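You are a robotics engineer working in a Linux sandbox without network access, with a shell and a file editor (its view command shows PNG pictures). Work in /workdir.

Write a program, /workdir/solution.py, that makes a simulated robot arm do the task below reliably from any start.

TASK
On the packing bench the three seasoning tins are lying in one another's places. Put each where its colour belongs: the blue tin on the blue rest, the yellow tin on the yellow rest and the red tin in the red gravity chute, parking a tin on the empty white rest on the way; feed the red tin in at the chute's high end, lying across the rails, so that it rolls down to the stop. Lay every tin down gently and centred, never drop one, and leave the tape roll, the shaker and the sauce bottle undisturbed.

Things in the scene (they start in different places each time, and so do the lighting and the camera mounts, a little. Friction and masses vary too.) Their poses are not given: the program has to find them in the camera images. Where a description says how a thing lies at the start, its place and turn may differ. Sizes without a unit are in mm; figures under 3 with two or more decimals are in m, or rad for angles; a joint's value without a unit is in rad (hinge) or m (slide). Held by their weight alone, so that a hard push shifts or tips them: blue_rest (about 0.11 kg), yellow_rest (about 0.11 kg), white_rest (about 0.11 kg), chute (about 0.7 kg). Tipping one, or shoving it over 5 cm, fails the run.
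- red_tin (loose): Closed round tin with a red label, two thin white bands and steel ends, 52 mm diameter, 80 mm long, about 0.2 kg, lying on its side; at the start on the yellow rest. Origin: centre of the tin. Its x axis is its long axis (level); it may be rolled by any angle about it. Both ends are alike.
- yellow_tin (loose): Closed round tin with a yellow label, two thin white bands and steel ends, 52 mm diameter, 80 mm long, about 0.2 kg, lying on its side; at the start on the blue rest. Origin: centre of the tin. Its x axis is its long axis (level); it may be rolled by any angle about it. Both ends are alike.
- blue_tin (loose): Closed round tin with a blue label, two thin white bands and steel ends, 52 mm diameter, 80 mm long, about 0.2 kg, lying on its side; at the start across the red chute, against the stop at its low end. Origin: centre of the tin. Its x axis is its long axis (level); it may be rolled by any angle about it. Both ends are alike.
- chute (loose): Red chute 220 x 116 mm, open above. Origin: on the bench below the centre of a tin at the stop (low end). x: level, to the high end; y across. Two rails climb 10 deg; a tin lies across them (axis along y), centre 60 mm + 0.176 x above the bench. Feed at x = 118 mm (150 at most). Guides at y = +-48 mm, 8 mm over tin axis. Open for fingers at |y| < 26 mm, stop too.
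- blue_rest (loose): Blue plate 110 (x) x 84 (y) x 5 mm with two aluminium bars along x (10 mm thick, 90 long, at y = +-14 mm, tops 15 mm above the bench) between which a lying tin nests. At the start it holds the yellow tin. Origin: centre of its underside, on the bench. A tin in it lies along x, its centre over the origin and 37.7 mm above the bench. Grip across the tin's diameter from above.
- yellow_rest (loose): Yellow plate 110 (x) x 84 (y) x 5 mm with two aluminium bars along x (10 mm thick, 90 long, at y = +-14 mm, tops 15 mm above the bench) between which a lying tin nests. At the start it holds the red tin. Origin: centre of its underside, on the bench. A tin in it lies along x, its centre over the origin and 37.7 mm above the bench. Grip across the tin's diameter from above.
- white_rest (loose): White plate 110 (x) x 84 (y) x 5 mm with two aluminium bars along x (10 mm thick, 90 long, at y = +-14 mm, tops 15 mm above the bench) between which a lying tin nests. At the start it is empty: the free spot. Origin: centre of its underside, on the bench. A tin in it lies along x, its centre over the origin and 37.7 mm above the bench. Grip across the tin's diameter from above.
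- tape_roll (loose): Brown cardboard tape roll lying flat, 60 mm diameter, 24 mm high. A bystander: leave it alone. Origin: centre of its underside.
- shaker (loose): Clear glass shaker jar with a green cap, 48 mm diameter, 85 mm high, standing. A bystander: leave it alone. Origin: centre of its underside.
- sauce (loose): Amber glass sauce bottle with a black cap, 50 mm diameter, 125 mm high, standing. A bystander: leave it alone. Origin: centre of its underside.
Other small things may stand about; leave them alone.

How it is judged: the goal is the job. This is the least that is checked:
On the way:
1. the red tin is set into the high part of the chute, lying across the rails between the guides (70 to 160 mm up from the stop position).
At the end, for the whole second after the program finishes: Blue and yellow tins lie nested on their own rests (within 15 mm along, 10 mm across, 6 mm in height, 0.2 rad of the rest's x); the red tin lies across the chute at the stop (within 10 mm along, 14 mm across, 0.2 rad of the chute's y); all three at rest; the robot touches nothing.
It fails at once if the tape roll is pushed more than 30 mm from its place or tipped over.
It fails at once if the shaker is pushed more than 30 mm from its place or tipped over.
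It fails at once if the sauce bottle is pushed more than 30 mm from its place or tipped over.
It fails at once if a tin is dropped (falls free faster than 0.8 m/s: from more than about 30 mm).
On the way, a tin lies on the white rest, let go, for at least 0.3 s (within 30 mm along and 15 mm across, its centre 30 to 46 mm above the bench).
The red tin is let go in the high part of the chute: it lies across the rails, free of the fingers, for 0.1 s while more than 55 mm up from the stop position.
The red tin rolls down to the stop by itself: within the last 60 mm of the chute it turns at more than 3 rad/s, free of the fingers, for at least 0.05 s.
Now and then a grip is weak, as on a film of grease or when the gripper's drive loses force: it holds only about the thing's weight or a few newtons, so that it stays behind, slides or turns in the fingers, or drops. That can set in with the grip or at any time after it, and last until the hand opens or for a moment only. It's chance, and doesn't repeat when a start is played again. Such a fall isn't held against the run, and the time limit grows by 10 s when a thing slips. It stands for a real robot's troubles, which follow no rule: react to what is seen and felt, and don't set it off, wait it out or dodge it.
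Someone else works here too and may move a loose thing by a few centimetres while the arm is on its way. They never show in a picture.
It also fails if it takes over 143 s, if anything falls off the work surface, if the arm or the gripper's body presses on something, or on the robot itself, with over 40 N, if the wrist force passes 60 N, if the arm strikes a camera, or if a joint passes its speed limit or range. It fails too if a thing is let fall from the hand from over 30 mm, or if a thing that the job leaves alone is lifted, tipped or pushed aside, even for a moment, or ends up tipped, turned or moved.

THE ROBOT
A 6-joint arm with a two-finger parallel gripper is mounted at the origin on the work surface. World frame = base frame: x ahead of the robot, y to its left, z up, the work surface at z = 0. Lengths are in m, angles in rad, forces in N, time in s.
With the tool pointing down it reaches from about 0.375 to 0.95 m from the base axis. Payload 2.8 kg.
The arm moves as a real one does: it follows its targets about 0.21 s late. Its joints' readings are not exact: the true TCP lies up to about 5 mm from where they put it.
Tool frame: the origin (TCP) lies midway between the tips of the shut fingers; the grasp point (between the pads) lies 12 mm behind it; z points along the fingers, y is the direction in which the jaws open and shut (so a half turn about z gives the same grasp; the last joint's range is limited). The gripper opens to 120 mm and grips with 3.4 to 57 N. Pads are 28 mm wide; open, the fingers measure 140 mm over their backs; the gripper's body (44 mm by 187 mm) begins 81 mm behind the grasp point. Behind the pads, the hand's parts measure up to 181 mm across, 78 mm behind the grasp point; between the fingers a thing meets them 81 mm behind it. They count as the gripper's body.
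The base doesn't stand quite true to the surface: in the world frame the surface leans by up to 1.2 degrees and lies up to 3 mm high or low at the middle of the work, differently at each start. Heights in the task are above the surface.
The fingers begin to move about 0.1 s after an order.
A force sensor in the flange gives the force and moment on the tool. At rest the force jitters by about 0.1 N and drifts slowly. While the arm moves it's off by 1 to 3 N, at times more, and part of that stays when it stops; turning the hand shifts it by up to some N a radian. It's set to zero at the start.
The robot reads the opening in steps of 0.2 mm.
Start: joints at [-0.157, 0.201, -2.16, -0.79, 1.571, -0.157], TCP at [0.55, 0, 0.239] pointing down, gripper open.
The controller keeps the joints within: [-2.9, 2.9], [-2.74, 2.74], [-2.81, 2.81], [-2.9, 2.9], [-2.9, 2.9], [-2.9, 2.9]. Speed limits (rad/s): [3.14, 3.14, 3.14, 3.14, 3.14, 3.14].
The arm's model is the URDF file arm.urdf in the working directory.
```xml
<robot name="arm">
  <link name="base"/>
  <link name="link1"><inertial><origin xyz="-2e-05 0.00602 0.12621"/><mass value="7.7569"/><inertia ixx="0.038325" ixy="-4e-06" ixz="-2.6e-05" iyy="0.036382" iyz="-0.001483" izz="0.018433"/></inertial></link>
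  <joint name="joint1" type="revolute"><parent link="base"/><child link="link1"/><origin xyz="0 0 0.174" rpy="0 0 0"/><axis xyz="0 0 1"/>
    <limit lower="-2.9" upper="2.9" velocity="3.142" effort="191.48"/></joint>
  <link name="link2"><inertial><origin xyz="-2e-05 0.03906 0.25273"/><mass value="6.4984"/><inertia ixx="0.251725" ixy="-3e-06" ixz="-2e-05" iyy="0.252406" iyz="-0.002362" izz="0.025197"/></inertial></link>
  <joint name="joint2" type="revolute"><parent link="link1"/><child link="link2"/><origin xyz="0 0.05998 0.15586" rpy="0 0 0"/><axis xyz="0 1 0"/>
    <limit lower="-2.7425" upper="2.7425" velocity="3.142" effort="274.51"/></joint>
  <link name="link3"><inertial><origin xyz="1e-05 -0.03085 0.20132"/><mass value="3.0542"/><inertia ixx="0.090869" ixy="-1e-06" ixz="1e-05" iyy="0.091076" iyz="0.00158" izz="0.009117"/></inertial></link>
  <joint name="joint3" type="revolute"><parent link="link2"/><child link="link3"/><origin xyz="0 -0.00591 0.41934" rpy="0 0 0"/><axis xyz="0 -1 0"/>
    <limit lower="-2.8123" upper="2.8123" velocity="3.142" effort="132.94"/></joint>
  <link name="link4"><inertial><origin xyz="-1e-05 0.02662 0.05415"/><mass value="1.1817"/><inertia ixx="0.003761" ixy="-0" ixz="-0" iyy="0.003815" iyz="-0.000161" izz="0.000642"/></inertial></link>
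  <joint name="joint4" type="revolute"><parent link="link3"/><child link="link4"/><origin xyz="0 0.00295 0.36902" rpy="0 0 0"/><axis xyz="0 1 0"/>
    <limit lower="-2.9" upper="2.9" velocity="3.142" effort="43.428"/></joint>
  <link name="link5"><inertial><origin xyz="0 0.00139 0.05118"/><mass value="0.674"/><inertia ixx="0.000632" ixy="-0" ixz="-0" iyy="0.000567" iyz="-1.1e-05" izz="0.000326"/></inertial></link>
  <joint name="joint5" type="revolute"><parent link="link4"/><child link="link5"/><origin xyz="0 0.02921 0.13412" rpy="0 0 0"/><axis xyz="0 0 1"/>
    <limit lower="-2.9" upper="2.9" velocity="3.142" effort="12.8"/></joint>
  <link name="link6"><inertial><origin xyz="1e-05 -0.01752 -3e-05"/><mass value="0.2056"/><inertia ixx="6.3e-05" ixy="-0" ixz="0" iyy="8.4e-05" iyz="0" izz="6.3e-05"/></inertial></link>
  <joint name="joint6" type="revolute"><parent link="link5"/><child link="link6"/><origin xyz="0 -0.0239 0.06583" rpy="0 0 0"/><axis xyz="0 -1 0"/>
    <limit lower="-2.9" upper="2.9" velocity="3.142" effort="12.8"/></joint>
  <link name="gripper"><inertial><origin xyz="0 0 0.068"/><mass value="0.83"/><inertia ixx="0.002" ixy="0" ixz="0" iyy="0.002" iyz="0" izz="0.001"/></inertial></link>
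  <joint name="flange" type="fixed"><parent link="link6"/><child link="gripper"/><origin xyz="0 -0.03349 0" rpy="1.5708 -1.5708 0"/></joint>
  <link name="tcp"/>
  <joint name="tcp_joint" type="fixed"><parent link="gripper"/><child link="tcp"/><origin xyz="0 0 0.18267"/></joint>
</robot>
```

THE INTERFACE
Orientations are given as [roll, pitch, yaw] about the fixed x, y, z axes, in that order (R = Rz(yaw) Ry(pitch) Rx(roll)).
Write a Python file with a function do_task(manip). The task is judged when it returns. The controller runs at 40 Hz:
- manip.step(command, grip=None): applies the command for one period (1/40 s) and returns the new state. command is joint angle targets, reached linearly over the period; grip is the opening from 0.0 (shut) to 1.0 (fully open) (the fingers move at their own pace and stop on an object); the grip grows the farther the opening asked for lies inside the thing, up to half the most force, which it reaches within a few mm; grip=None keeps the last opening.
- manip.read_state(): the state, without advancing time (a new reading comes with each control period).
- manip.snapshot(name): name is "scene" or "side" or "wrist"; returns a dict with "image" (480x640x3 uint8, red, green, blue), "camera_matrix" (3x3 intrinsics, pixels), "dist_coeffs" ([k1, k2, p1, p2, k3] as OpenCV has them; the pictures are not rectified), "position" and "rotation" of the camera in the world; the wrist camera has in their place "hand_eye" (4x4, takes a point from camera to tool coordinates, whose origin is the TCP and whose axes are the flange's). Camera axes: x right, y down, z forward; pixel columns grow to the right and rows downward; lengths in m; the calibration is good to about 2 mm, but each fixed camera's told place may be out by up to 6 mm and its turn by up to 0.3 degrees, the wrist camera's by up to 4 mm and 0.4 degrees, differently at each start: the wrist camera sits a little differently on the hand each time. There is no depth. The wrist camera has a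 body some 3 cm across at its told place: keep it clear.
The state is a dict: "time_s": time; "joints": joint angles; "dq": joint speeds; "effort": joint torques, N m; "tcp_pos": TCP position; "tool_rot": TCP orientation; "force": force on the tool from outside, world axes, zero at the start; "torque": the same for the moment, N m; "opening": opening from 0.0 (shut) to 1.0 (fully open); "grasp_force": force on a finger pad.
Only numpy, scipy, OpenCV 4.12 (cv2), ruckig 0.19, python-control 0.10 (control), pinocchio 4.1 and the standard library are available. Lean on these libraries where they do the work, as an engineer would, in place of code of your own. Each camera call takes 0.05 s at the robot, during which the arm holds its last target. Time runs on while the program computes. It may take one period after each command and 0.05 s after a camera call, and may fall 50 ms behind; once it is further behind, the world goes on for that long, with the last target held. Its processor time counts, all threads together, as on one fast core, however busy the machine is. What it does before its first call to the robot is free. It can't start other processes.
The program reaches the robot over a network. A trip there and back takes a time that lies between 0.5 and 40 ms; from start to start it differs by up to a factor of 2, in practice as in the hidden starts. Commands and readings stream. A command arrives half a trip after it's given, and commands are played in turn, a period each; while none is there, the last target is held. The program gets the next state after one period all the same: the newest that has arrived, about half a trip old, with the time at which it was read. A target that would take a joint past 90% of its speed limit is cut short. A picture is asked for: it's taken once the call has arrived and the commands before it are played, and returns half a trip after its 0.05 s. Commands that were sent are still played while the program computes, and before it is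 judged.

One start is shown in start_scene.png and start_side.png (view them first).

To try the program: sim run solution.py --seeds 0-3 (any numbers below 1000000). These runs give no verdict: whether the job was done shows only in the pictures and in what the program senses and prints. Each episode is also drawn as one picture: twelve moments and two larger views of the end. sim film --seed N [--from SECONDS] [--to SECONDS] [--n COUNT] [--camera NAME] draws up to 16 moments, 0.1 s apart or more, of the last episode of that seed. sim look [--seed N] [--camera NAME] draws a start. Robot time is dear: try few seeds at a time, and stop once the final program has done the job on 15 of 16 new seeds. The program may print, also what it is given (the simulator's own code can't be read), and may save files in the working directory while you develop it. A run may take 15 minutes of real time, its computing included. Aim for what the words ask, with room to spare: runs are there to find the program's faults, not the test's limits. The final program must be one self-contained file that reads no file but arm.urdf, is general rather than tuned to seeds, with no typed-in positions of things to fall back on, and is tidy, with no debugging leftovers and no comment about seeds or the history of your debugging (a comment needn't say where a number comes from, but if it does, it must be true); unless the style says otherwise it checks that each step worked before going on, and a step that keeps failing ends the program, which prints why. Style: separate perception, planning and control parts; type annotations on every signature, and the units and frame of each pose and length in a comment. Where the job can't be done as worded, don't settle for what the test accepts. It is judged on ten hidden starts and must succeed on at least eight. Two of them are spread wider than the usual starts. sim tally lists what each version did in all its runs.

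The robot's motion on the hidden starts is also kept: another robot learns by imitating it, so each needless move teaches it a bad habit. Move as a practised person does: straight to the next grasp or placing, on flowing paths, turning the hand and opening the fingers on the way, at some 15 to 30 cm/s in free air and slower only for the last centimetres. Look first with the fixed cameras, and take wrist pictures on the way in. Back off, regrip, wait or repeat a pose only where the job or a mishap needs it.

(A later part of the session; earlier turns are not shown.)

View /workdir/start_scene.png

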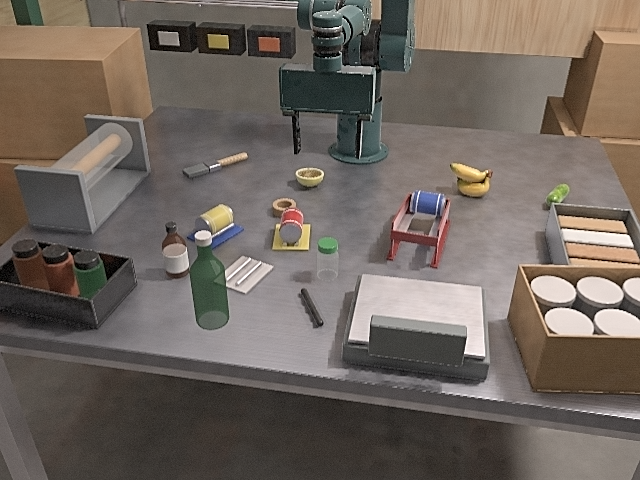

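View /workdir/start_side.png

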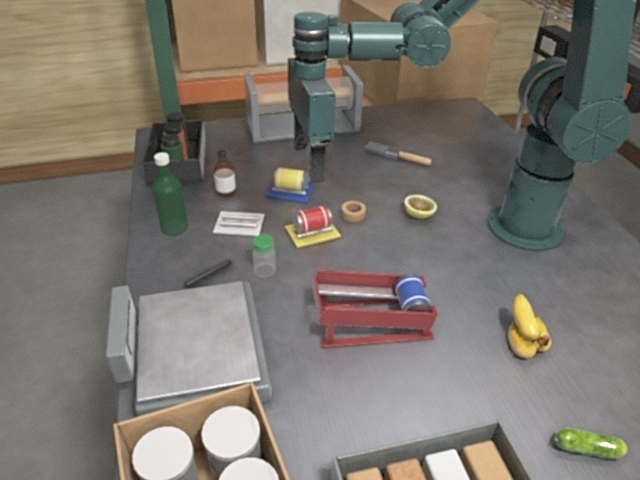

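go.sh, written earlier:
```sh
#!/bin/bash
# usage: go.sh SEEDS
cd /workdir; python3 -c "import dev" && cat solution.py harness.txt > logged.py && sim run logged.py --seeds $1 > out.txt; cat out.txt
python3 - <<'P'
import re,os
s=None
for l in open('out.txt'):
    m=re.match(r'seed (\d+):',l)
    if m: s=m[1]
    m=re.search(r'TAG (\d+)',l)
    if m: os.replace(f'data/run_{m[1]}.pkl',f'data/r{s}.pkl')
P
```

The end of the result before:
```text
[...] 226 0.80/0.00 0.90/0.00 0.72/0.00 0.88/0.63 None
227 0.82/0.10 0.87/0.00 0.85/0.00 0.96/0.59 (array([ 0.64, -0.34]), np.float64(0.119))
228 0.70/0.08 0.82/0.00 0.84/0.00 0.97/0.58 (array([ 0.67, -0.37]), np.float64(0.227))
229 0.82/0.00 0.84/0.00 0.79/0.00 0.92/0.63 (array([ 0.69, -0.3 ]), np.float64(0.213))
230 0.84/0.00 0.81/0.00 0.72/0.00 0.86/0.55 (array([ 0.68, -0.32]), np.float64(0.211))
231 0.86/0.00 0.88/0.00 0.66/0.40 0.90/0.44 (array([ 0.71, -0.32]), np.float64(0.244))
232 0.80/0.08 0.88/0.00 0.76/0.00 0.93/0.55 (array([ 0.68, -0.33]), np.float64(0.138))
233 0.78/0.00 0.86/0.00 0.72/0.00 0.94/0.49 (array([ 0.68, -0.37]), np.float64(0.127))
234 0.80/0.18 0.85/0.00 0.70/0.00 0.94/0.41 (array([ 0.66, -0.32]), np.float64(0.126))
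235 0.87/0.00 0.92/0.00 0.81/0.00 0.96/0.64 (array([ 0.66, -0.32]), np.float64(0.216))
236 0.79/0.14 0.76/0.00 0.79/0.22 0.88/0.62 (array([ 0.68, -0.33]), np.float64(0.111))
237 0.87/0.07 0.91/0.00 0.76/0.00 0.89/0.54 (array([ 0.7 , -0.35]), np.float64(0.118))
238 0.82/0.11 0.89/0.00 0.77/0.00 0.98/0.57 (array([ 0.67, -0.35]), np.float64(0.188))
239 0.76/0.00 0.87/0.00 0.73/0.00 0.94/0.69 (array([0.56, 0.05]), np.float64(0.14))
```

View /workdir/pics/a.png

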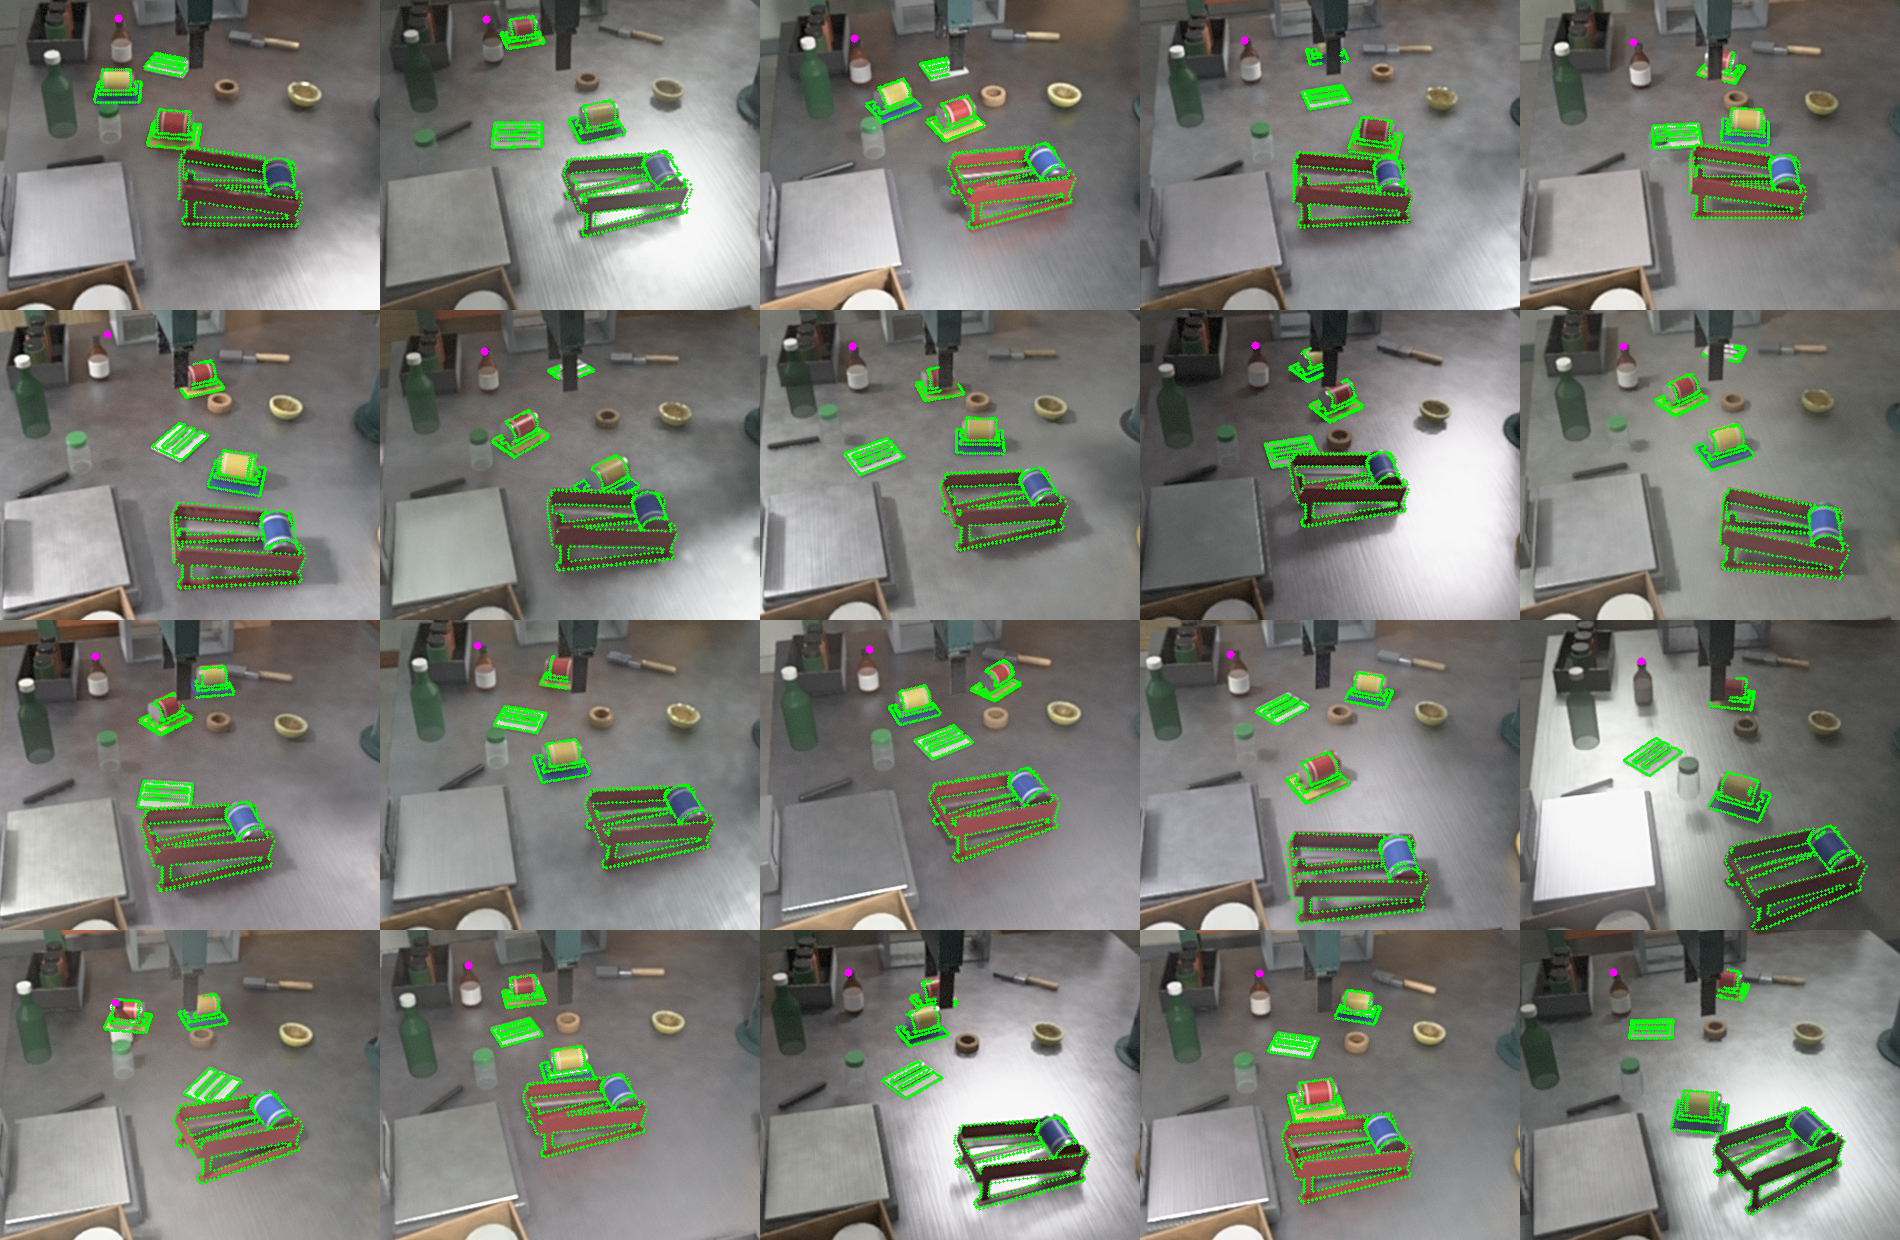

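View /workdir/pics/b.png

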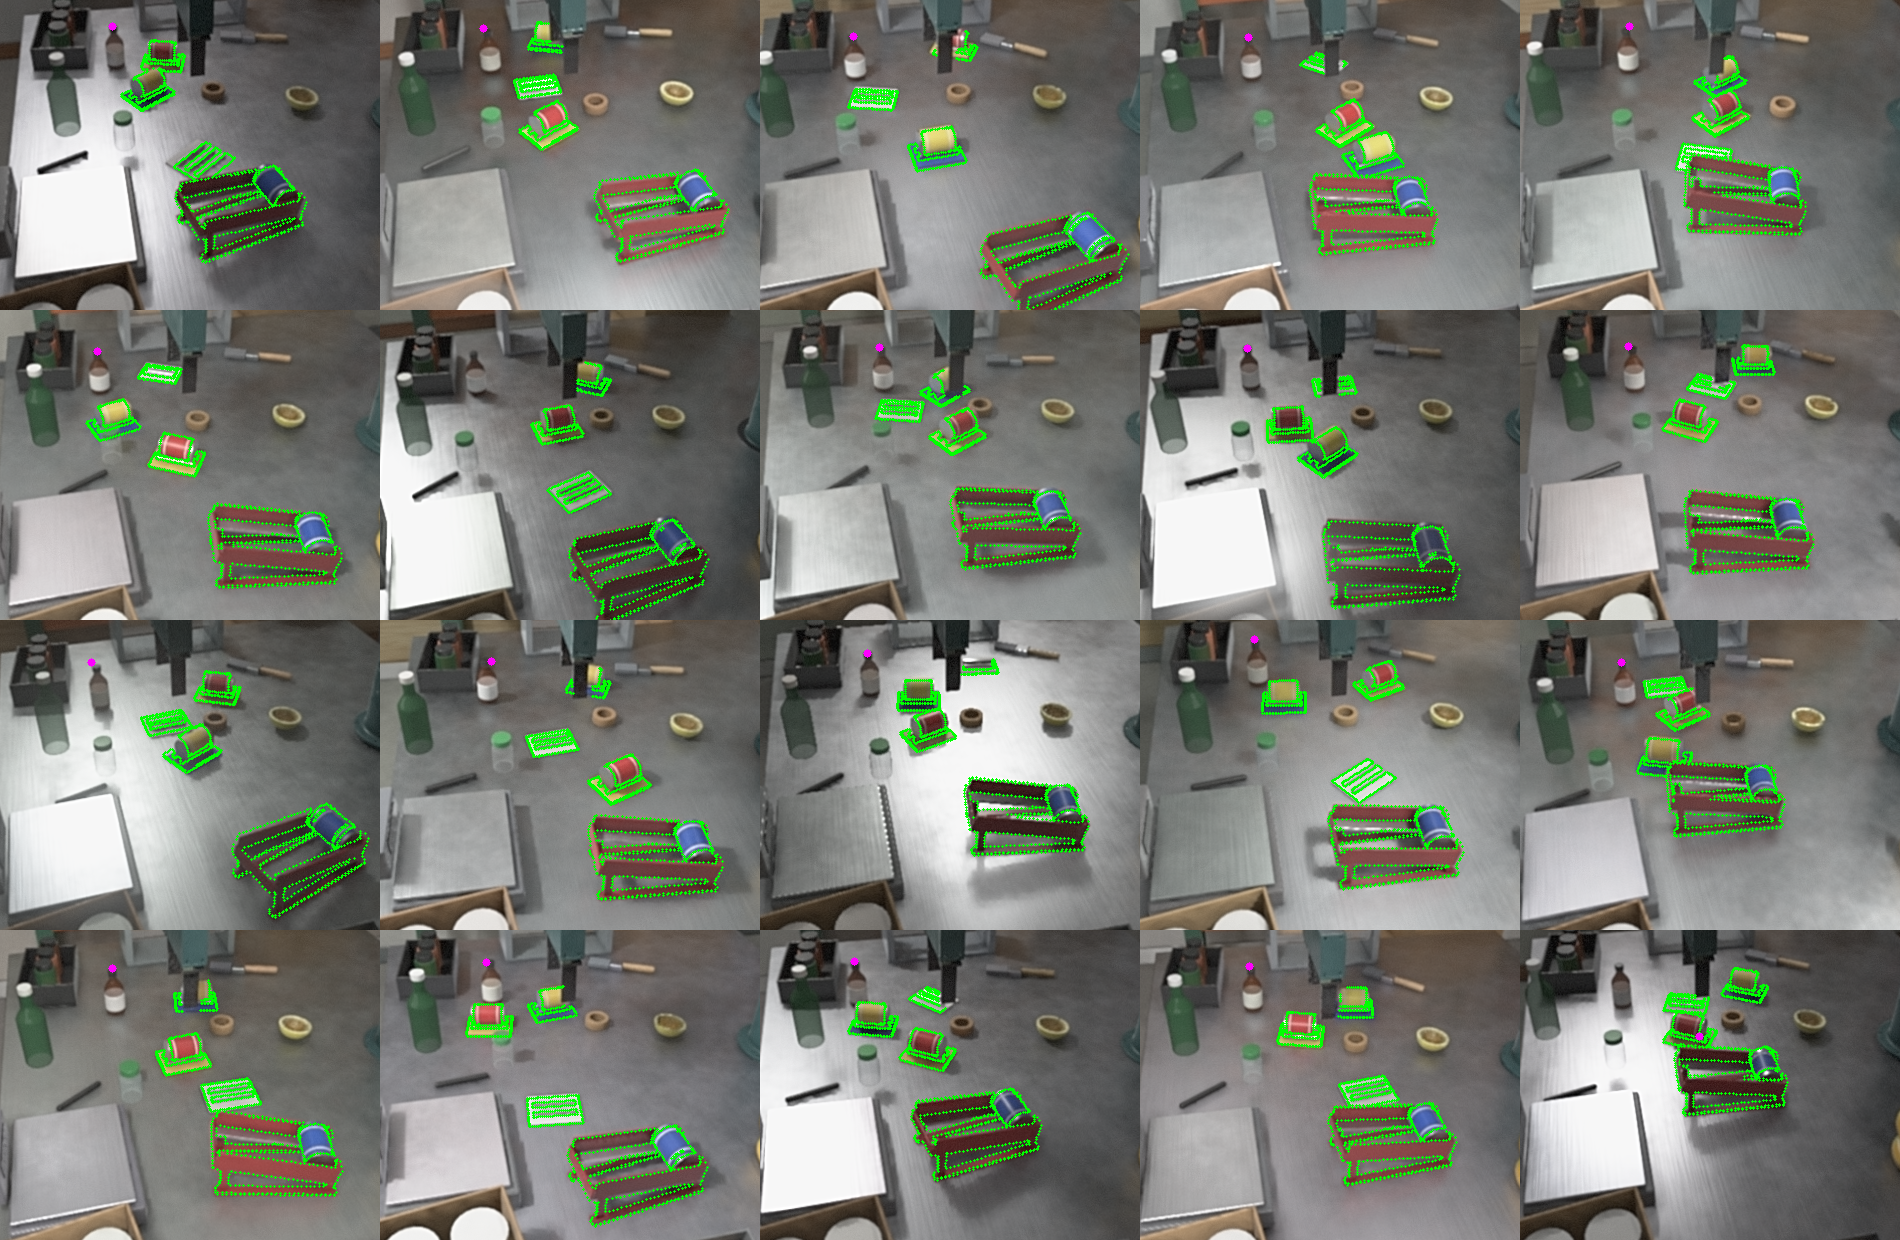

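```bash
cd /workdir; python3 - <<'E'
from ed import edit
edit('2_survey.py','''def find_bottle(views: Sequence[View], rests: Sequence[Array]) -> Array | None:
    """Foot of the sauce bottle (m, world) if it stands near one of the `rests` (m, world).
''','''def find_bottle(views: Sequence[View], holders: dict[str, Array]) -> Array | None:
    """Foot of the sauce bottle (m, world) if it stands near a rest, given the holders' poses.
''','''    distance = np.min([np.hypot(CELL_X - p[0], CELL_Y - p[1]) for p in rests], 0)
    score *= (distance > 0.075) & (distance < 0.25)
''','''    rests = {name: pose for name, pose in holders.items() if name != "chute"}
    score *= (distance_from(holders) > 0.085) & (distance_from(rests) < 0.25)
''','''def white_leads(views: Sequence[View], taken: Sequence[Array]) -> list[tuple[Array, Array]]:
    """Places, away from the `taken` points (m, world), with a grey plate's straight edges."""''','''def white_leads(views: Sequence[View], holders: dict[str, Array]) -> list[Lead]:
    """Places with a grey plate's straight edges, away from the other holders' poses."""''',
'''    score = total.max(0)
    for point in taken:
        score[np.hypot(CELL_X - point[0], CELL_Y - point[1]) < 0.08] = 0
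''','''    score = total.max(0) * (distance_from(holders) > 0.08)
''','''def fuse(''','''def distance_from(holders: dict[str, Array]) -> Array:
    """Level distance (m) of each cell from the middle of the nearest holder, given their poses."""
    points = [apply(pose, np.array([x, 0, 0])) for name, pose in holders.items()
              for x in ((0.0, 0.075, 0.15) if name == "chute" else (0.0,))]
    return np.min([np.hypot(CELL_X - x, CELL_Y - y) for x, y, _ in points], 0)


def fuse(''','''    taken = [fit.pose[:3, 3] for fit in found.values()]
    taken += [apply(found["chute"].pose, np.array([x, 0, 0])) for x in (0.075, 0.15)]
    found["white"] = best_of(views, HOLDERS["white"], white_leads(views, taken), placed)''','''    leads = white_leads(views, {name: fit.pose for name, fit in found.items()})
    found["white"] = best_of(views, HOLDERS["white"], leads, placed)''',
'GOOD_SUPPORT = 0.55\n','GOOD_SUPPORT = 0.55\nLead = tuple[Array, Array]    # where to look for a thing: a point (m, world) and yaws (rad)\n',
'''"""Tries leads, each a point (m, world) and yaws (rad), until one is convincing."""''','''"""The best fit from the leads, which are tried until one is convincing."""''')
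for p in('2_survey.py','3_world.py'):
    s=open('src/'+p).read().replace('list[tuple[Array, Array]]','list[Lead]').replace('Iterable[tuple[Array, Array]]','Iterable[Lead]');open('src/'+p,'w').write(s)
edit('3_world.py','find_bottle(views, [self.holders[n][:3, 3] for n in fits if n != "chute"])','find_bottle(views, self.holders)    # m, world')
E
python3 t13.py | awk '{print $1,$5,$6,$7,$8,$9,$10}' | tr '\n' ';' | sed 's/array//g;s/np.float64//g'; echo
cat > turn.txt <<'E'
# grasps badly on purpose, and believes rests to lie further along the tool's x than they do
_oa=Job.approach; _otp=tool_pose; _T={'n':0,'bad':np.eye(4)}
def tool_pose(*a): 
    g=_otp(*a); return g@make_pose((0,0,-.012))@_T['bad']@make_pose((0,0,.012))
def _ap(self,target,see,crowded=False):
    w=self.world; n=[0]; held=bool(self.arm.held_width); _T['bad']=np.eye(4)
    if not held:
        _T['n']+=1
        _T['bad']={1:make_pose((.012,0,-.006)),2:make_pose(pitch=-.3),3:make_pose((-.008,0,0),pitch=.25),4:make_pose(pitch=-.6)}.get(_T['n'],np.eye(4))
    def see1(v):
        n[0]+=1
        if n[0]==1 and held:
            p=target(); h=min(w.holders,key=lambda k:np.linalg.norm(w.holders[k][:2,3]-p[:2,3])-(.08 if k=='chute' else 0))
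            a=self.arm.level.goal[2]; w.holders[h]=make_pose((.042*np.cos(a),.042*np.sin(a),0))@w.holders[h]; _ev('SHIFT'); return True
        return see(v)
    return _oa(self,target,see1,crowded)
Job.approach=_ap
E
./go.sh 9 turn.txt;python3 ev.py 9 | grep -v -E "_tin|pair"
```

```text
200 0.95/0.58 (([ 0.66, -0.36]), (0.128)) ;201 0.83/0.46 (([ 0.65, -0.36]), (0.147)) ;202 0.85/0.60 (([ 0.72, -0.32]), (0.153)) ;203 0.96/0.61 (([ 0.69, -0.34]), (0.226)) ;204 0.92/0.54 (([ 0.68, -0.29]), (0.238)) ;205 0.94/0.49 (([ 0.64, -0.39]), (0.246)) ;206 0.93/0.73 (([ 0.67, -0.36]), (0.244)) ;207 0.89/0.50 (([ 0.71, -0.33]), (0.224)) ;208 0.82/0.63 (([ 0.67, -0.31]), (0.178)) ;209 0.87/0.59 (([ 0.7, -0.3]), (0.157)) ;210 0.95/0.57 (([ 0.69, -0.39]), (0.221)) ;211 0.90/0.57 (([ 0.72, -0.34]), (0.185)) ;212 0.94/0.60 (([ 0.68, -0.36]), (0.156)) ;213 0.98/0.52 (([ 0.7 , -0.32]), (0.146));214 0.97/0.69 (([ 0.68, -0.3 ]), (0.234));215 0.94/0.43 (([ 0.68, -0.17]), (0.108)) ;216 0.89/0.57 (([ 0.69, -0.37]), (0.141)) ;217 0.90/0.52 (([ 0.71, -0.33]), (0.209)) ;218 0.86/0.63 (([ 0.63, -0.32]), (0.176)) ;219 0.90/0.63 (([ 0.68, -0.35]), (0.126)) ;220 0.93/0.66 (([ 0.68, -0.36]), (0.132)) ;221 0.90/0.64 (([ 0.68, -0.36]), (0.161)) ;222 0.84/0.58 (([ 0.69, -0.33]), (0.115)) ;223 0.95/0.64 (([ 0.68, -0.35]), (0.204)) ;224 0.92/0.52 (([ 0.66, -0.35]), (0.244)) ;225 0.85/0.57 (([ 0.69, -0.34]), (0.165)) ;226 0.88/0.63 None    ;227 0.96/0.59 (([ 0.64, -0.34]), (0.119)) ;228 0.97/0.58 (([ 0.67, -0.37]), (0.227)) ;229 0.92/0.63 (([ 0.69, -0.3 ]), (0.213));230 0.86/0.55 (([ 0.68, -0.32]), (0.211)) ;231 0.90/0.44 (([ 0.71, -0.32]), (0.244)) ;232 0.93/0.55 (([ 0.68, -0.33]), (0.138)) ;233 0.94/0.49 (([ 0.68, -0.37]), (0.127)) ;234 0.94/0.41 (([ 0.66, -0.32]), (0.126)) ;235 0.96/0.64 (([ 0.66, -0.32]), (0.216)) ;236 0.88/0.62 (([ 0.68, -0.33]), (0.111)) ;237 0.89/0.54 (([ 0.7 , -0.35]), (0.118));238 0.98/0.57 (([ 0.67, -0.35]), (0.188)) ;239 0.94/0.69 None    ;
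seed 9: ran (31.28 s, 2.27 s of it while the program computed)
  peaks (forces smoothed over 0.04 s; joint_speed as a share of its limit): {'wrist_N': 15.16, 'joint_speed': 0.67}
  printed:
    10.67 yellow tin to yellow: the wrist camera does not find it where it was
    20.25 blue tin to blue: the wrist camera does not find it where it was
    22.74 blue tin to blue: the wrist camera does not find it where it was
    24.80 blue tin to blue: the wrist camera does not find it where it was
    26.85 blue tin to blue: the wrist camera does not find it where it was
    28.92 blue tin to blue: the wrist camera does not find it where it was
    29.75 stopped: the blue tin could not be put on the blue holder
    TAG 40640
seed 9 drawn, picture: /workdir/pics/film_74_9.png
1 run
  0.20 #1 survey {'chute': '(407.1 318.1 -0.3 y0.175 p0.000)', 'yellow': '(509.8 -125.0 -1.1 y2.605 p0.000)', 'blue': '(590.7 64.1 -1.5 y0.501 p0.000)', 'white': '(495.0 -276.3 -1.0 y0.531 p0.000)'} bottle [ 0.72  -0.344  0.   ] 0.37s
  0.97 #2    track yellow (502.6 -133.3 -1.7 y2.622 p0.000) s=0.98 n=102 d=[-2.5  2.   3.1] tcpz=228
  1.60 #3    track yellow (501.5 -132.6 -2.0 y2.614 p0.000) s=0.96 n=117 d=[-2.9  1.2  1.1] tcpz=135
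  1.60 #3 goal (514.9 -139.8 28.6 y-0.522 p0.000) roll 0.00
  2.65 #3 PICKED gap 51.4 F 28.5
  3.68 #4 SHIFT
  4.23 #5    grip True (-11.8 0.8 -8.6 y0.004 p0.000) s=0.98 n=106 0.096s
  4.23 #5    track white (487.8 -284.3 -0.2 y0.500 p0.000) s=0.98 n=82 d=[-43.5 -29.3   0.9] tcpz=130
  4.83 #6    grip True (-12.2 0.8 -8.0 y0.004 p0.000) s=1.00 n=108 0.012s
  4.83 #6    track white (489.0 -284.1 -0.5 y0.503 p-0.000) s=0.97 n=94 d=[ 1.3  0.2 -0.3] tcpz=74
  4.83 #6 goal (499.3 -277.5 29.2 y0.503 p-0.000) roll -0.00
  5.70 #6 stay z=31.3 Fz=2.7
  5.81 #7    grip True (-10.8 0.6 -10.3 y0.002 p-0.000) s=0.81 n=110 0.016s
  5.81 #7    track white (489.2 -285.0 -0.2 y0.504 p-0.001) s=0.95 n=105 d=[ 0.2 -1.   0.3] tcpz=31
  5.81 #7    lies_in True (2.2 -0.1 3.4 y-0.003 p0.002)
  5.96 #7 PLACED ('red', 'white')
  7.51 #8    track blue (581.9 51.9 -6.0 y0.499 p-0.000) s=0.75 n=84 d=[-2.7 -1.8  0.6] tcpz=162
  8.01 #9    track blue (582.2 51.7 -4.2 y0.499 p-0.000) s=0.85 n=98 d=[-3.5 -1.8 -1.3] tcpz=131
  8.01 #9 goal (582.3 52.3 23.4 y0.501 p-0.296) roll -0.00
  9.08 #9 PICKED gap 51.4 F 28.5
 10.09 #10 SHIFT
 10.67 #11    grip True (-1.1 0.9 -10.0 y0.003 p-0.286) s=0.00 n=47 0.084s
 10.67 #11    track yellow (499.8 -132.4 -1.8 y2.602 p0.000) s=0.83 n=25 d=[-38.   21.4   0.2] tcpz=132
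 10.67 #11 PRINT yellow tin to yellow: the wrist camera does not find it where it was
 11.49 #12    grip True (-1.0 0.9 -10.2 y0.002 p-0.287) s=0.00 n=47 0.083s
 11.79 #14    track white (499.0 -268.6 -0.2 y0.525 p-0.001) s=0.91 n=200 d=[ 9.8 16.4 -0. ] tcpz=137
 11.79 #14    track white (494.1 -279.8 -0.2 y0.501 p-0.001) s=0.97 n=202 d=[4.9 5.2 0. ] tcpz=138
 11.79 #14    track yellow (508.6 -121.5 -2.0 y2.631 p0.000) s=0.69 n=227 d=[-29.2  32.3  -0. ] tcpz=137
 11.79 #14    track yellow (501.0 -130.7 -2.0 y2.678 p0.000) s=0.80 n=195 d=[-36.8  23.   -0. ] tcpz=138
 11.79 #14    track blue (588.0 63.4 -4.2 y0.522 p-0.000) s=0.94 n=247 d=[ 5.8 11.7 -0. ] tcpz=137
 11.79 #14    track blue (577.4 55.3 -4.2 y0.503 p-0.000) s=0.85 n=219 d=[-4.8  3.6  0. ] tcpz=138
 11.79 #14    track chute (407.1 320.5 -0.3 y0.187 p0.000) s=0.80 n=314 d=[-0.   2.4  0. ] tcpz=137
 11.79 #14    track chute (405.5 316.7 -0.3 y0.161 p0.000) s=0.73 n=309 d=[-1.6 -1.3  0. ] tcpz=138
 12.38 #15 SHIFT
 12.93 #16    grip True (-1.0 0.9 -10.2 y0.002 p-0.288) s=0.68 n=143 0.008s
 12.93 #16    track yellow (499.5 -133.1 -1.4 y2.614 p-0.000) s=0.88 n=89 d=[-43.6  14.5   0.7] tcpz=139
 13.43 #17    grip True (-0.9 0.9 -10.3 y0.000 p-0.288) s=0.72 n=150 0.008s
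 13.43 #17    track yellow (499.1 -132.9 -2.0 y2.615 p0.000) s=0.82 n=83 d=[-0.4  0.3 -0.6] tcpz=74
 13.43 #17 goal (497.8 -131.1 25.6 y-0.527 p-0.288) roll 0.00
 14.33 #17 stay z=27.5 Fz=1.9
 14.43 #18    grip True (-1.3 0.9 -10.1 y0.001 p-0.282) s=0.78 n=156 0.008s
 14.43 #18    track yellow (499.8 -133.1 -1.6 y2.617 p0.000) s=0.76 n=68 d=[ 0.6 -0.2  0.4] tcpz=27
 14.43 #18    lies_in True (-0.5 -0.8 0.6 y3.139 p-0.002)
 14.58 #18 PLACED ('yellow', 'yellow')
 16.53 #19    track chute (399.9 308.1 -5.7 y0.159 p-0.001) s=0.83 n=128 d=[ 0.3 -0.3  0.2] tcpz=160
 17.04 #20    track chute (399.9 307.1 -5.4 y0.164 p0.000) s=0.86 n=154 d=[-0.3 -0.4  1.4] tcpz=146
 17.04 #20 goal (400.2 312.6 41.6 y-1.406 p0.247) roll 0.00
 18.12 #20 PICKED gap 51.4 F 28.5
 19.70 #21 SHIFT
 20.25 #22    grip True (7.7 1.2 -13.1 y-0.001 p0.241) s=0.00 n=0 0.084s
 20.25 #22    track blue (574.1 46.8 -4.2 y0.499 p-0.000) s=0.00 n=0 d=[-45. -25.   0.] tcpz=129
 20.25 #22 PRINT blue tin to blue: the wrist camera does not find it where it was
 21.07 #23    grip True (7.7 1.3 -13.2 y-0.002 p0.240) s=0.82 n=165 0.008s
 21.28 #25    track white (489.2 -285.0 -0.2 y-0.096 p-0.001) s=0.00 n=0 d=[0. 0. 0.] tcpz=135
 21.28 #25    track white (494.1 -279.9 -0.2 y0.501 p-0.001) s=0.99 n=201 d=[4.9 5.2 0. ] tcpz=135
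 21.28 #25    track yellow (509.8 -121.4 -1.6 y2.618 p0.000) s=0.88 n=113 d=[10.  11.7 -0. ] tcpz=135
 21.28 #25    track yellow (504.0 -128.8 -1.6 y2.591 p0.000) s=0.79 n=121 d=[4.2 4.3 0. ] tcpz=135
 21.28 #25    track blue (587.9 63.4 -4.2 y0.523 p-0.000) s=0.96 n=247 d=[-31.2  -8.3   0. ] tcpz=135
 21.28 #25    track blue (577.4 55.3 -4.2 y0.505 p-0.000) s=0.87 n=219 d=[-41.7 -16.4   0. ] tcpz=135
 21.28 #25    track chute (401.9 315.9 -5.4 y0.186 p-0.000) s=0.83 n=341 d=[2.1 8.8 0. ] tcpz=135
 21.28 #25    track chute (393.7 316.3 -5.4 y0.166 p0.000) s=0.78 n=350 d=[-6.2  9.2  0. ] tcpz=135
 22.26 #26 SHIFT
 22.74 #27    grip True (7.8 1.2 -13.3 y-0.002 p0.241) s=0.81 n=162 0.008s
 22.74 #27    track blue (607.1 44.3 -3.8 y0.515 p0.000) s=0.00 n=0 d=[-15. -35.   0.] tcpz=73
 22.74 #27 PRINT blue tin to blue: the wrist camera does not find it where it was
 23.37 #28    grip True (7.8 1.2 -13.3 y-0.003 p0.240) s=0.87 n=156 0.008s
 23.57 #30    track white (489.2 -285.0 -0.2 y-0.096 p-0.001) s=0.00 n=0 d=[0. 0. 0.] tcpz=133
 23.57 #30    track white (494.5 -279.7 -0.2 y0.502 p-0.001) s=0.97 n=203 d=[ 5.3  5.4 -0. ] tcpz=133
 23.57 #30    track yellow (509.7 -121.6 -1.6 y2.611 p0.000) s=0.87 n=110 d=[ 9.9 11.5 -0. ] tcpz=133
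 23.57 #30    track yellow (504.2 -128.5 -1.6 y2.604 p0.000) s=0.78 n=121 d=[4.4 4.7 0. ] tcpz=133
 23.57 #30    track blue (588.0 63.7 -3.8 y0.524 p0.000) s=0.95 n=247 d=[-34.1 -15.6   0. ] tcpz=133
 23.57 #30    track blue (577.8 55.4 -3.8 y0.506 p0.000) s=0.87 n=219 d=[-44.3 -24.    0. ] tcpz=133
 23.57 #30    track chute (401.8 316.0 -5.4 y0.185 p-0.000) s=0.83 n=341 d=[2.  8.8 0. ] tcpz=133
 23.57 #30    track chute (393.6 316.4 -5.4 y0.166 p0.000) s=0.79 n=350 d=[-6.2  9.2  0. ] tcpz=133
 24.32 #31 SHIFT
 24.80 #32    grip True (7.8 1.2 -13.3 y-0.002 p0.241) s=0.79 n=164 0.008s
 24.80 #32    track blue (577.2 49.4 -3.6 y0.415 p0.000) s=0.00 n=0 d=[-45. -30.   0.] tcpz=70
 24.80 #32 PRINT blue tin to blue: the wrist camera does not find it where it was
 25.43 #33    grip True (7.8 1.2 -13.3 y-0.003 p0.240) s=0.86 n=159 0.008s
 25.63 #35    track white (489.2 -285.0 -0.2 y-0.096 p-0.001) s=0.00 n=0 d=[0. 0. 0.] tcpz=132
 25.63 #35    track white (494.6 -279.7 -0.2 y0.502 p-0.001) s=0.97 n=203 d=[ 5.4  5.4 -0. ] tcpz=133
 25.63 #35    track yellow (509.7 -121.6 -1.6 y2.617 p0.000) s=0.86 n=110 d=[ 9.9 11.5 -0. ] tcpz=132
 25.63 #35    track yellow (504.1 -128.7 -1.6 y2.594 p0.000) s=0.78 n=119 d=[4.3 4.5 0. ] tcpz=133
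 25.63 #35    track blue (588.0 64.2 -3.6 y0.523 p0.000) s=0.94 n=247 d=[-34.2 -15.2   0. ] tcpz=132
 25.63 #35    track blue (578.1 55.4 -3.6 y0.505 p0.000) s=0.87 n=219 d=[-44.1 -24.    0. ] tcpz=133
 25.63 #35    track chute (401.9 315.9 -5.4 y0.185 p-0.000) s=0.84 n=341 d=[2.  8.8 0. ] tcpz=132
 25.63 #35    track chute (393.6 316.4 -5.4 y0.165 p0.000) s=0.79 n=350 d=[-6.2  9.3  0. ] tcpz=133
 26.37 #36 SHIFT
 26.85 #37    grip True (7.8 1.1 -13.3 y-0.002 p0.240) s=0.80 n=165 0.004s
 26.85 #37    track blue (597.2 54.5 -3.5 y0.515 p0.000) s=0.00 n=0 d=[-25. -25.   0.] tcpz=70
 26.85 #37 PRINT blue tin to blue: the wrist camera does not find it where it was
 27.48 #38    grip True (7.8 1.2 -13.3 y-0.003 p0.240) s=0.86 n=159 0.008s
 27.68 #40    track white (489.2 -285.0 -0.2 y-0.096 p-0.001) s=0.00 n=0 d=[0. 0. 0.] tcpz=133
 27.68 #40    track white (494.5 -279.7 -0.2 y0.502 p-0.001) s=0.96 n=203 d=[ 5.3  5.3 -0. ] tcpz=133
 27.68 #40    track yellow (509.7 -121.7 -1.6 y2.616 p0.000) s=0.86 n=110 d=[ 9.9 11.4 -0. ] tcpz=133
 27.68 #40    track yellow (503.2 -130.4 -1.6 y2.566 p0.000) s=0.80 n=118 d=[3.4 2.7 0. ] tcpz=133
 27.68 #40    track blue (588.0 64.1 -3.5 y0.524 p0.000) s=0.94 n=247 d=[-34.2 -15.4   0. ] tcpz=133
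 27.68 #40    track blue (578.3 55.4 -3.5 y0.506 p0.000) s=0.87 n=219 d=[-43.9 -24.    0. ] tcpz=133
 27.68 #40    track chute (401.9 315.9 -5.4 y0.186 p-0.000) s=0.83 n=341 d=[2.  8.8 0. ] tcpz=133
 27.68 #40    track chute (393.7 316.4 -5.4 y0.166 p0.000) s=0.79 n=350 d=[-6.2  9.2  0. ] tcpz=133
 28.44 #41 SHIFT
 28.92 #42    grip True (7.8 1.2 -13.3 y-0.002 p0.241) s=0.80 n=164 0.008s
 28.92 #42    track blue (577.2 49.5 -3.4 y0.415 p0.000) s=0.00 n=0 d=[-45. -30.   0.] tcpz=70
 28.92 #42 PRINT blue tin to blue: the wrist camera does not find it where it was
 29.54 #43    grip True (7.8 1.2 -13.3 y-0.003 p0.241) s=0.84 n=159 0.008s
 29.75 #45    track white (489.2 -285.0 -0.2 y-0.096 p-0.001) s=0.00 n=0 d=[0. 0. 0.] tcpz=133
 29.75 #45    track white (494.5 -279.7 -0.2 y0.502 p-0.001) s=0.96 n=203 d=[ 5.3  5.3 -0. ] tcpz=133
 29.75 #45    track yellow (509.6 -121.6 -1.6 y2.611 p0.000) s=0.86 n=110 d=[ 9.8 11.5 -0. ] tcpz=133
 29.75 #45    track yellow (504.2 -128.3 -1.6 y2.604 p0.000) s=0.78 n=120 d=[4.4 4.8 0. ] tcpz=133
 29.75 #45    track blue (587.9 64.1 -3.4 y0.522 p0.000) s=0.95 n=247 d=[-34.3 -15.3   0. ] tcpz=133
 29.75 #45    track blue (578.4 55.4 -3.4 y0.505 p0.000) s=0.87 n=219 d=[-43.8 -24.    0. ] tcpz=133
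 29.75 #45    track chute (401.9 315.9 -5.4 y0.185 p-0.000) s=0.82 n=341 d=[2.  8.8 0. ] tcpz=133
 29.75 #45    track chute (393.6 316.4 -5.4 y0.166 p0.000) s=0.80 n=350 d=[-6.2  9.2  0. ] tcpz=133
 29.75 #45 PRINT stopped: the blue tin could not be put on the blue holder
```

```bash
cd /workdir; python3 - <<'E'
from ed import edit
edit('3_world.py','[:3, 3]) > 0.03:','[:3, 3]) > 0.02:','for holders that have been moved a long way.','for holders that have moved by more than those cameras err.')
s=open('turn.txt').read()
s=s.replace("{1:make_pose((.012,0,-.006)),2:make_pose(pitch=-.3),3:make_pose((-.008,0,0),pitch=.25),4:make_pose(pitch=-.6)}","{1:make_pose(pitch=-.6),3:make_pose((.008,0,0),pitch=.25)}").replace("if n[0]==1 and held:","if n[0]==1 and held and _T['n']==3 and _T.setdefault('t',_m.t)==_m.t:")
open('turn.txt','w').write(s)
E
./go.sh 10 turn.txt;python3 ev.py 10 | grep -v -E "track"
```

```text
seed 10: ran (32.34 s, 1.09 s of it while the program computed)
  peaks (forces smoothed over 0.04 s; joint_speed as a share of its limit): {'wrist_N': 9.85, 'joint_speed': 0.57}
  printed:
    3.43 red tin to white: the tin slipped out of the fingers
    6.74 red tin to white: the tin slipped out of the fingers
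    30.84 all three tins are in their places
    TAG 3513
seed 10 drawn, picture: /workdir/pics/film_75_10.png
1 run
  0.20 #1 survey {'chute': '(484.7 161.5 0.3 y-0.207 p-0.000)', 'yellow': '(445.6 -248.7 -0.4 y-0.159 p-0.000)', 'blue': '(638.4 -99.3 -1.2 y0.391 p0.000)', 'white': '(504.4 -1.7 -0.4 y0.302 p0.000)'} bottle [ 0.652 -0.32   0.   ] 0.31s
  1.98 #3 goal (432.2 -252.0 27.8 y-0.194 p-0.565) roll 0.00
  3.03 #3 PICKED gap 51.4 F 28.5
  3.43 #3 PRINT red tin to white: the tin slipped out of the fingers
  4.03 #4 spot_tin True (437.6 -247.7 35.5 y-0.191 p0.000) 0.05s
  4.03 #4    lies_in True (1.7 5.0 -0.2 y0.005 p0.001)
  4.03 #4    lies_in True (0.4 -0.2 1.6 y-0.001 p0.002)
  5.28 #5 goal (439.1 -248.0 21.5 y-0.191 p0.000) roll 0.00
  6.37 #5 PICKED gap 51.4 F 28.5
  6.74 #5 PRINT red tin to white: the tin slipped out of the fingers
  7.14 #6 spot_tin True (438.6 -245.3 32.9 y-0.187 p0.000) 0.04s
  7.14 #6    lies_in True (-2.0 2.1 -0.4 y0.005 p0.001)
  7.14 #6    lies_in True (-2.0 -0.5 0.2 y0.001 p0.002)
  7.98 #7 goal (449.6 -247.3 21.7 y-0.187 p0.247) roll 0.00
  9.01 #7 PICKED gap 51.4 F 28.5
 10.18 #8 SHIFT
 10.73 #9    grip True (-7.0 -1.8 -15.2 y-0.014 p0.263) s=0.00 n=0 0.083s
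 11.59 #10    grip True (-6.9 -2.7 -16.4 y-0.011 p0.277) s=0.81 n=115 0.008s
 11.59 #10 goal (512.4 -7.1 20.3 y0.296 p0.277) roll -0.00
 12.34 #10 stay z=25.5 Fz=0.8
 12.44 #11    grip True (-6.7 -3.0 -16.4 y-0.010 p0.280) s=0.86 n=119 0.012s
 12.44 #11    lies_in True (0.2 -0.2 3.5 y0.011 p0.000)
 12.59 #11 PLACED ('red', 'white')
 13.93 #13 goal (631.8 -110.4 19.3 y0.409 p0.000) roll -0.00
 14.97 #13 PICKED gap 51.4 F 28.5
 16.02 #14    grip True (0.5 -3.4 -13.1 y-0.003 p-0.000) s=0.93 n=114 0.016s
 16.53 #15    grip True (0.3 -3.3 -12.8 y-0.001 p-0.000) s=0.95 n=131 0.016s
 16.53 #15 goal (439.8 -244.6 19.7 y-0.180 p-0.001) roll 0.00
 17.51 #15 stay z=23.3 Fz=3.1
 17.61 #16    grip True (0.7 -3.4 -13.3 y-0.001 p0.000) s=0.87 n=128 0.016s
 17.61 #16    lies_in True (0.4 -0.6 2.4 y-0.011 p0.005)
 17.76 #16 PLACED ('yellow', 'yellow')
 20.14 #18 goal (483.7 152.1 43.7 y1.357 p0.000) roll -0.00
 21.07 #18 PICKED gap 51.4 F 28.5
 22.42 #19    grip True (0.4 -3.1 -14.7 y-0.002 p-0.000) s=0.94 n=113 0.016s
 22.90 #20    grip True (0.6 -3.3 -15.0 y-0.004 p-0.000) s=0.94 n=118 0.016s
 22.90 #20 goal (631.5 -109.8 14.8 y0.410 p-0.002) roll -0.00
 23.82 #20 stay z=18.8 Fz=1.7
 23.93 #21    grip True (1.3 -3.3 -15.7 y-0.007 p0.000) s=0.83 n=122 0.012s
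 23.93 #21    lies_in True (0.6 -0.6 2.8 y0.002 p0.003)
 24.07 #21 PLACED ('blue', 'blue')
 25.38 #23 goal (501.6 -11.3 21.7 y0.289 p0.000) roll -0.00
 26.46 #23 PICKED gap 51.4 F 28.5
 27.48 #24    grip True (1.1 -3.4 -13.7 y-0.003 p0.000) s=0.96 n=119 0.016s
 27.91 #25    grip True (1.1 -3.4 -13.7 y-0.005 p-0.000) s=0.99 n=119 0.016s
 27.91 #25 goal (594.5 124.1 65.8 y1.354 p0.002) roll -0.00
 29.08 #25 stay z=65.7 Fz=2.5
 29.18 #26    grip True (0.2 -3.3 -12.9 y-0.006 p-0.000) s=0.94 n=118 0.016s
 29.18 #26    lies_in True (-2.0 -0.6 -2.0 y-0.000 p0.003)
 29.33 #26 PLACED ('red', 'chute')
 30.84 #29    lies_in True (-1.9 -0.0 -0.8 y-0.007 p-0.002)
 30.84 #29 is_in ('yellow', 'yellow') False s=0.00
 30.84 #29    lies_in True (2.9 -0.8 -0.0 y0.049 p0.000)
 30.84 #29 is_in ('yellow', 'yellow') True s=0.86
 30.84 #29    lies_in True (2.0 -1.5 0.0 y-0.002 p0.000)
 30.84 #29 is_in ('blue', 'blue') True s=0.63
 30.84 #29 PRINT all three tins are in their places
```

```bash
cd /workdir; python3 - <<'E'
import pickle,numpy as np
for sd,T in((10,(3.43,6.74)),(8,(10.23,26.98))):
  L=pickle.load(open(f'data/r{sd}.pkl','rb'))
  for t in T: print(sd,[(round(s['tcp_pos'][2]*1e3),round(s['opening']*120),round(s['grasp_force'])) for q,g,s in L['steps'] if t-.4<s['time_s']<=t])
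E
sim film --seed 10 --from 29.0 --to 30.5 --n 16 --camera side
sed -i 's/{1:make_pose(pitch=-.6),3:make_pose((.008,0,0),pitch=.25)}/{1:make_pose(pitch=-.62)}/; s/and _T\[.n.\]==3/and False/' turn.txt; ./go.sh 7 turn.txt;python3 ev.py 7 | grep -v -E "track" | head -24
```

```text
10 [(29, 51, 29), (29, 51, 28), (29, 51, 28), (29, 51, 28), (29, 51, 28), (29, 51, 28), (29, 51, 29), (29, 52, 12), (28, 52, 8), (29, 52, 7), (30, 52, 7), (32, 52, 7), (35, 52, 7), (40, 51, 7), (45, 50, 6), (51, 47, 1)]
10 [(23, 52, 2), (23, 51, 29), (23, 51, 29), (23, 51, 28), (23, 51, 28), (23, 51, 28), (23, 51, 28), (23, 51, 28), (23, 51, 24), (23, 52, 18), (23, 52, 17), (24, 52, 16), (27, 52, 16), (31, 52, 16), (35, 51, 16), (41, 49, 16)]
8 [(24, 57, 0), (24, 54, 0), (24, 52, 29), (24, 51, 29), (24, 51, 29), (24, 51, 28), (24, 51, 28), (24, 51, 28), (24, 51, 28), (24, 51, 28), (24, 52, 12), (25, 52, 7), (27, 52, 6), (30, 52, 5), (34, 52, 5), (40, 50, 5)]
8 [(23, 52, 29), (23, 51, 29), (23, 51, 28), (23, 51, 28), (23, 51, 28), (23, 51, 28), (23, 51, 28), (23, 51, 28), (23, 52, 16), (24, 52, 9), (26, 52, 8), (29, 52, 7), (34, 52, 7), (39, 50, 7), (45, 47, 0), (51, 45, 0)]
picture: /workdir/pics/part_0_10.png
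seed 7: ran (32.49 s, 1.19 s of it while the program computed)
  peaks (forces smoothed over 0.04 s; joint_speed as a share of its limit): {'wrist_N': 9.35, 'joint_speed': 0.45}
  printed:
    6.56 red tin to white: the tin had turned in the fingers and went down on one end
    17.10 blue tin to blue: the tin slipped out of the fingers
    31.02 all three tins are in their places
    TAG 11480
seed 7 drawn, picture: /workdir/pics/film_76_7.png
1 run
  0.17 #1 survey {'chute': '(461.4 212.8 3.6 y-0.175 p-0.000)', 'yellow': '(533.6 -100.6 2.3 y2.857 p0.000)', 'blue': '(418.6 -384.6 0.6 y0.396 p0.000)', 'white': '(521.4 44.7 2.7 y0.000 p0.000)'} bottle None 0.31s
  1.72 #3 goal (523.9 -103.4 26.1 y-0.265 p-0.581) roll 0.00
  2.74 #3 PICKED gap 51.5 F 28.7
  3.81 #4    grip True (-2.8 -1.3 -6.8 y-0.003 p-0.568) s=0.00 n=67 0.079s
  5.12 #5    grip True (0.4 -1.8 -10.9 y-0.005 p-0.576) s=0.87 n=134 0.008s
  5.12 #5 goal (516.0 36.9 37.0 y-0.003 p-0.389) roll -0.00
  6.32 #5 stay z=35.5 Fz=3.0
  6.41 #6    grip True (0.4 -1.7 -11.1 y-0.006 p-0.566) s=0.88 n=140 0.008s
  6.56 #6 PRINT red tin to white: the tin had turned in the fingers and went down on one end
  7.28 #7 spot_tin True (524.3 38.3 34.9 y-0.006 p0.000) 0.07s
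  7.28 #7    lies_in True (2.5 -0.7 -2.5 y-0.003 p0.005)
  7.28 #7    lies_in True (3.5 -0.5 -1.3 y-0.000 p0.005)
  9.42 #9 goal (410.5 -395.1 15.2 y0.384 p0.000) roll -0.00
 10.49 #9 PICKED gap 51.5 F 28.7
 11.86 #10    grip True (0.2 -1.7 -12.2 y-0.002 p0.000) s=0.92 n=121 0.015s
 12.35 #11    grip True (0.3 -1.8 -12.3 y-0.001 p0.000) s=0.87 n=130 0.016s
 12.35 #11 goal (530.5 -105.6 23.3 y-0.260 p-0.001) roll 0.00
 13.47 #11 stay z=23.0 Fz=2.4
 13.57 #12    grip True (1.0 -1.8 -13.2 y-0.000 p-0.000) s=0.92 n=130 0.012s
 13.57 #12    lies_in True (-0.9 0.7 0.6 y3.140 p0.003)
 13.72 #12 PLACED ('yellow', 'yellow')
 15.68 #14 goal (460.5 207.1 47.5 y1.402 p0.000) roll -0.00
 16.73 #14 PICKED gap 51.5 F 28.7
 17.10 #14 PRINT blue tin to blue: the tin slipped out of the fingers
```

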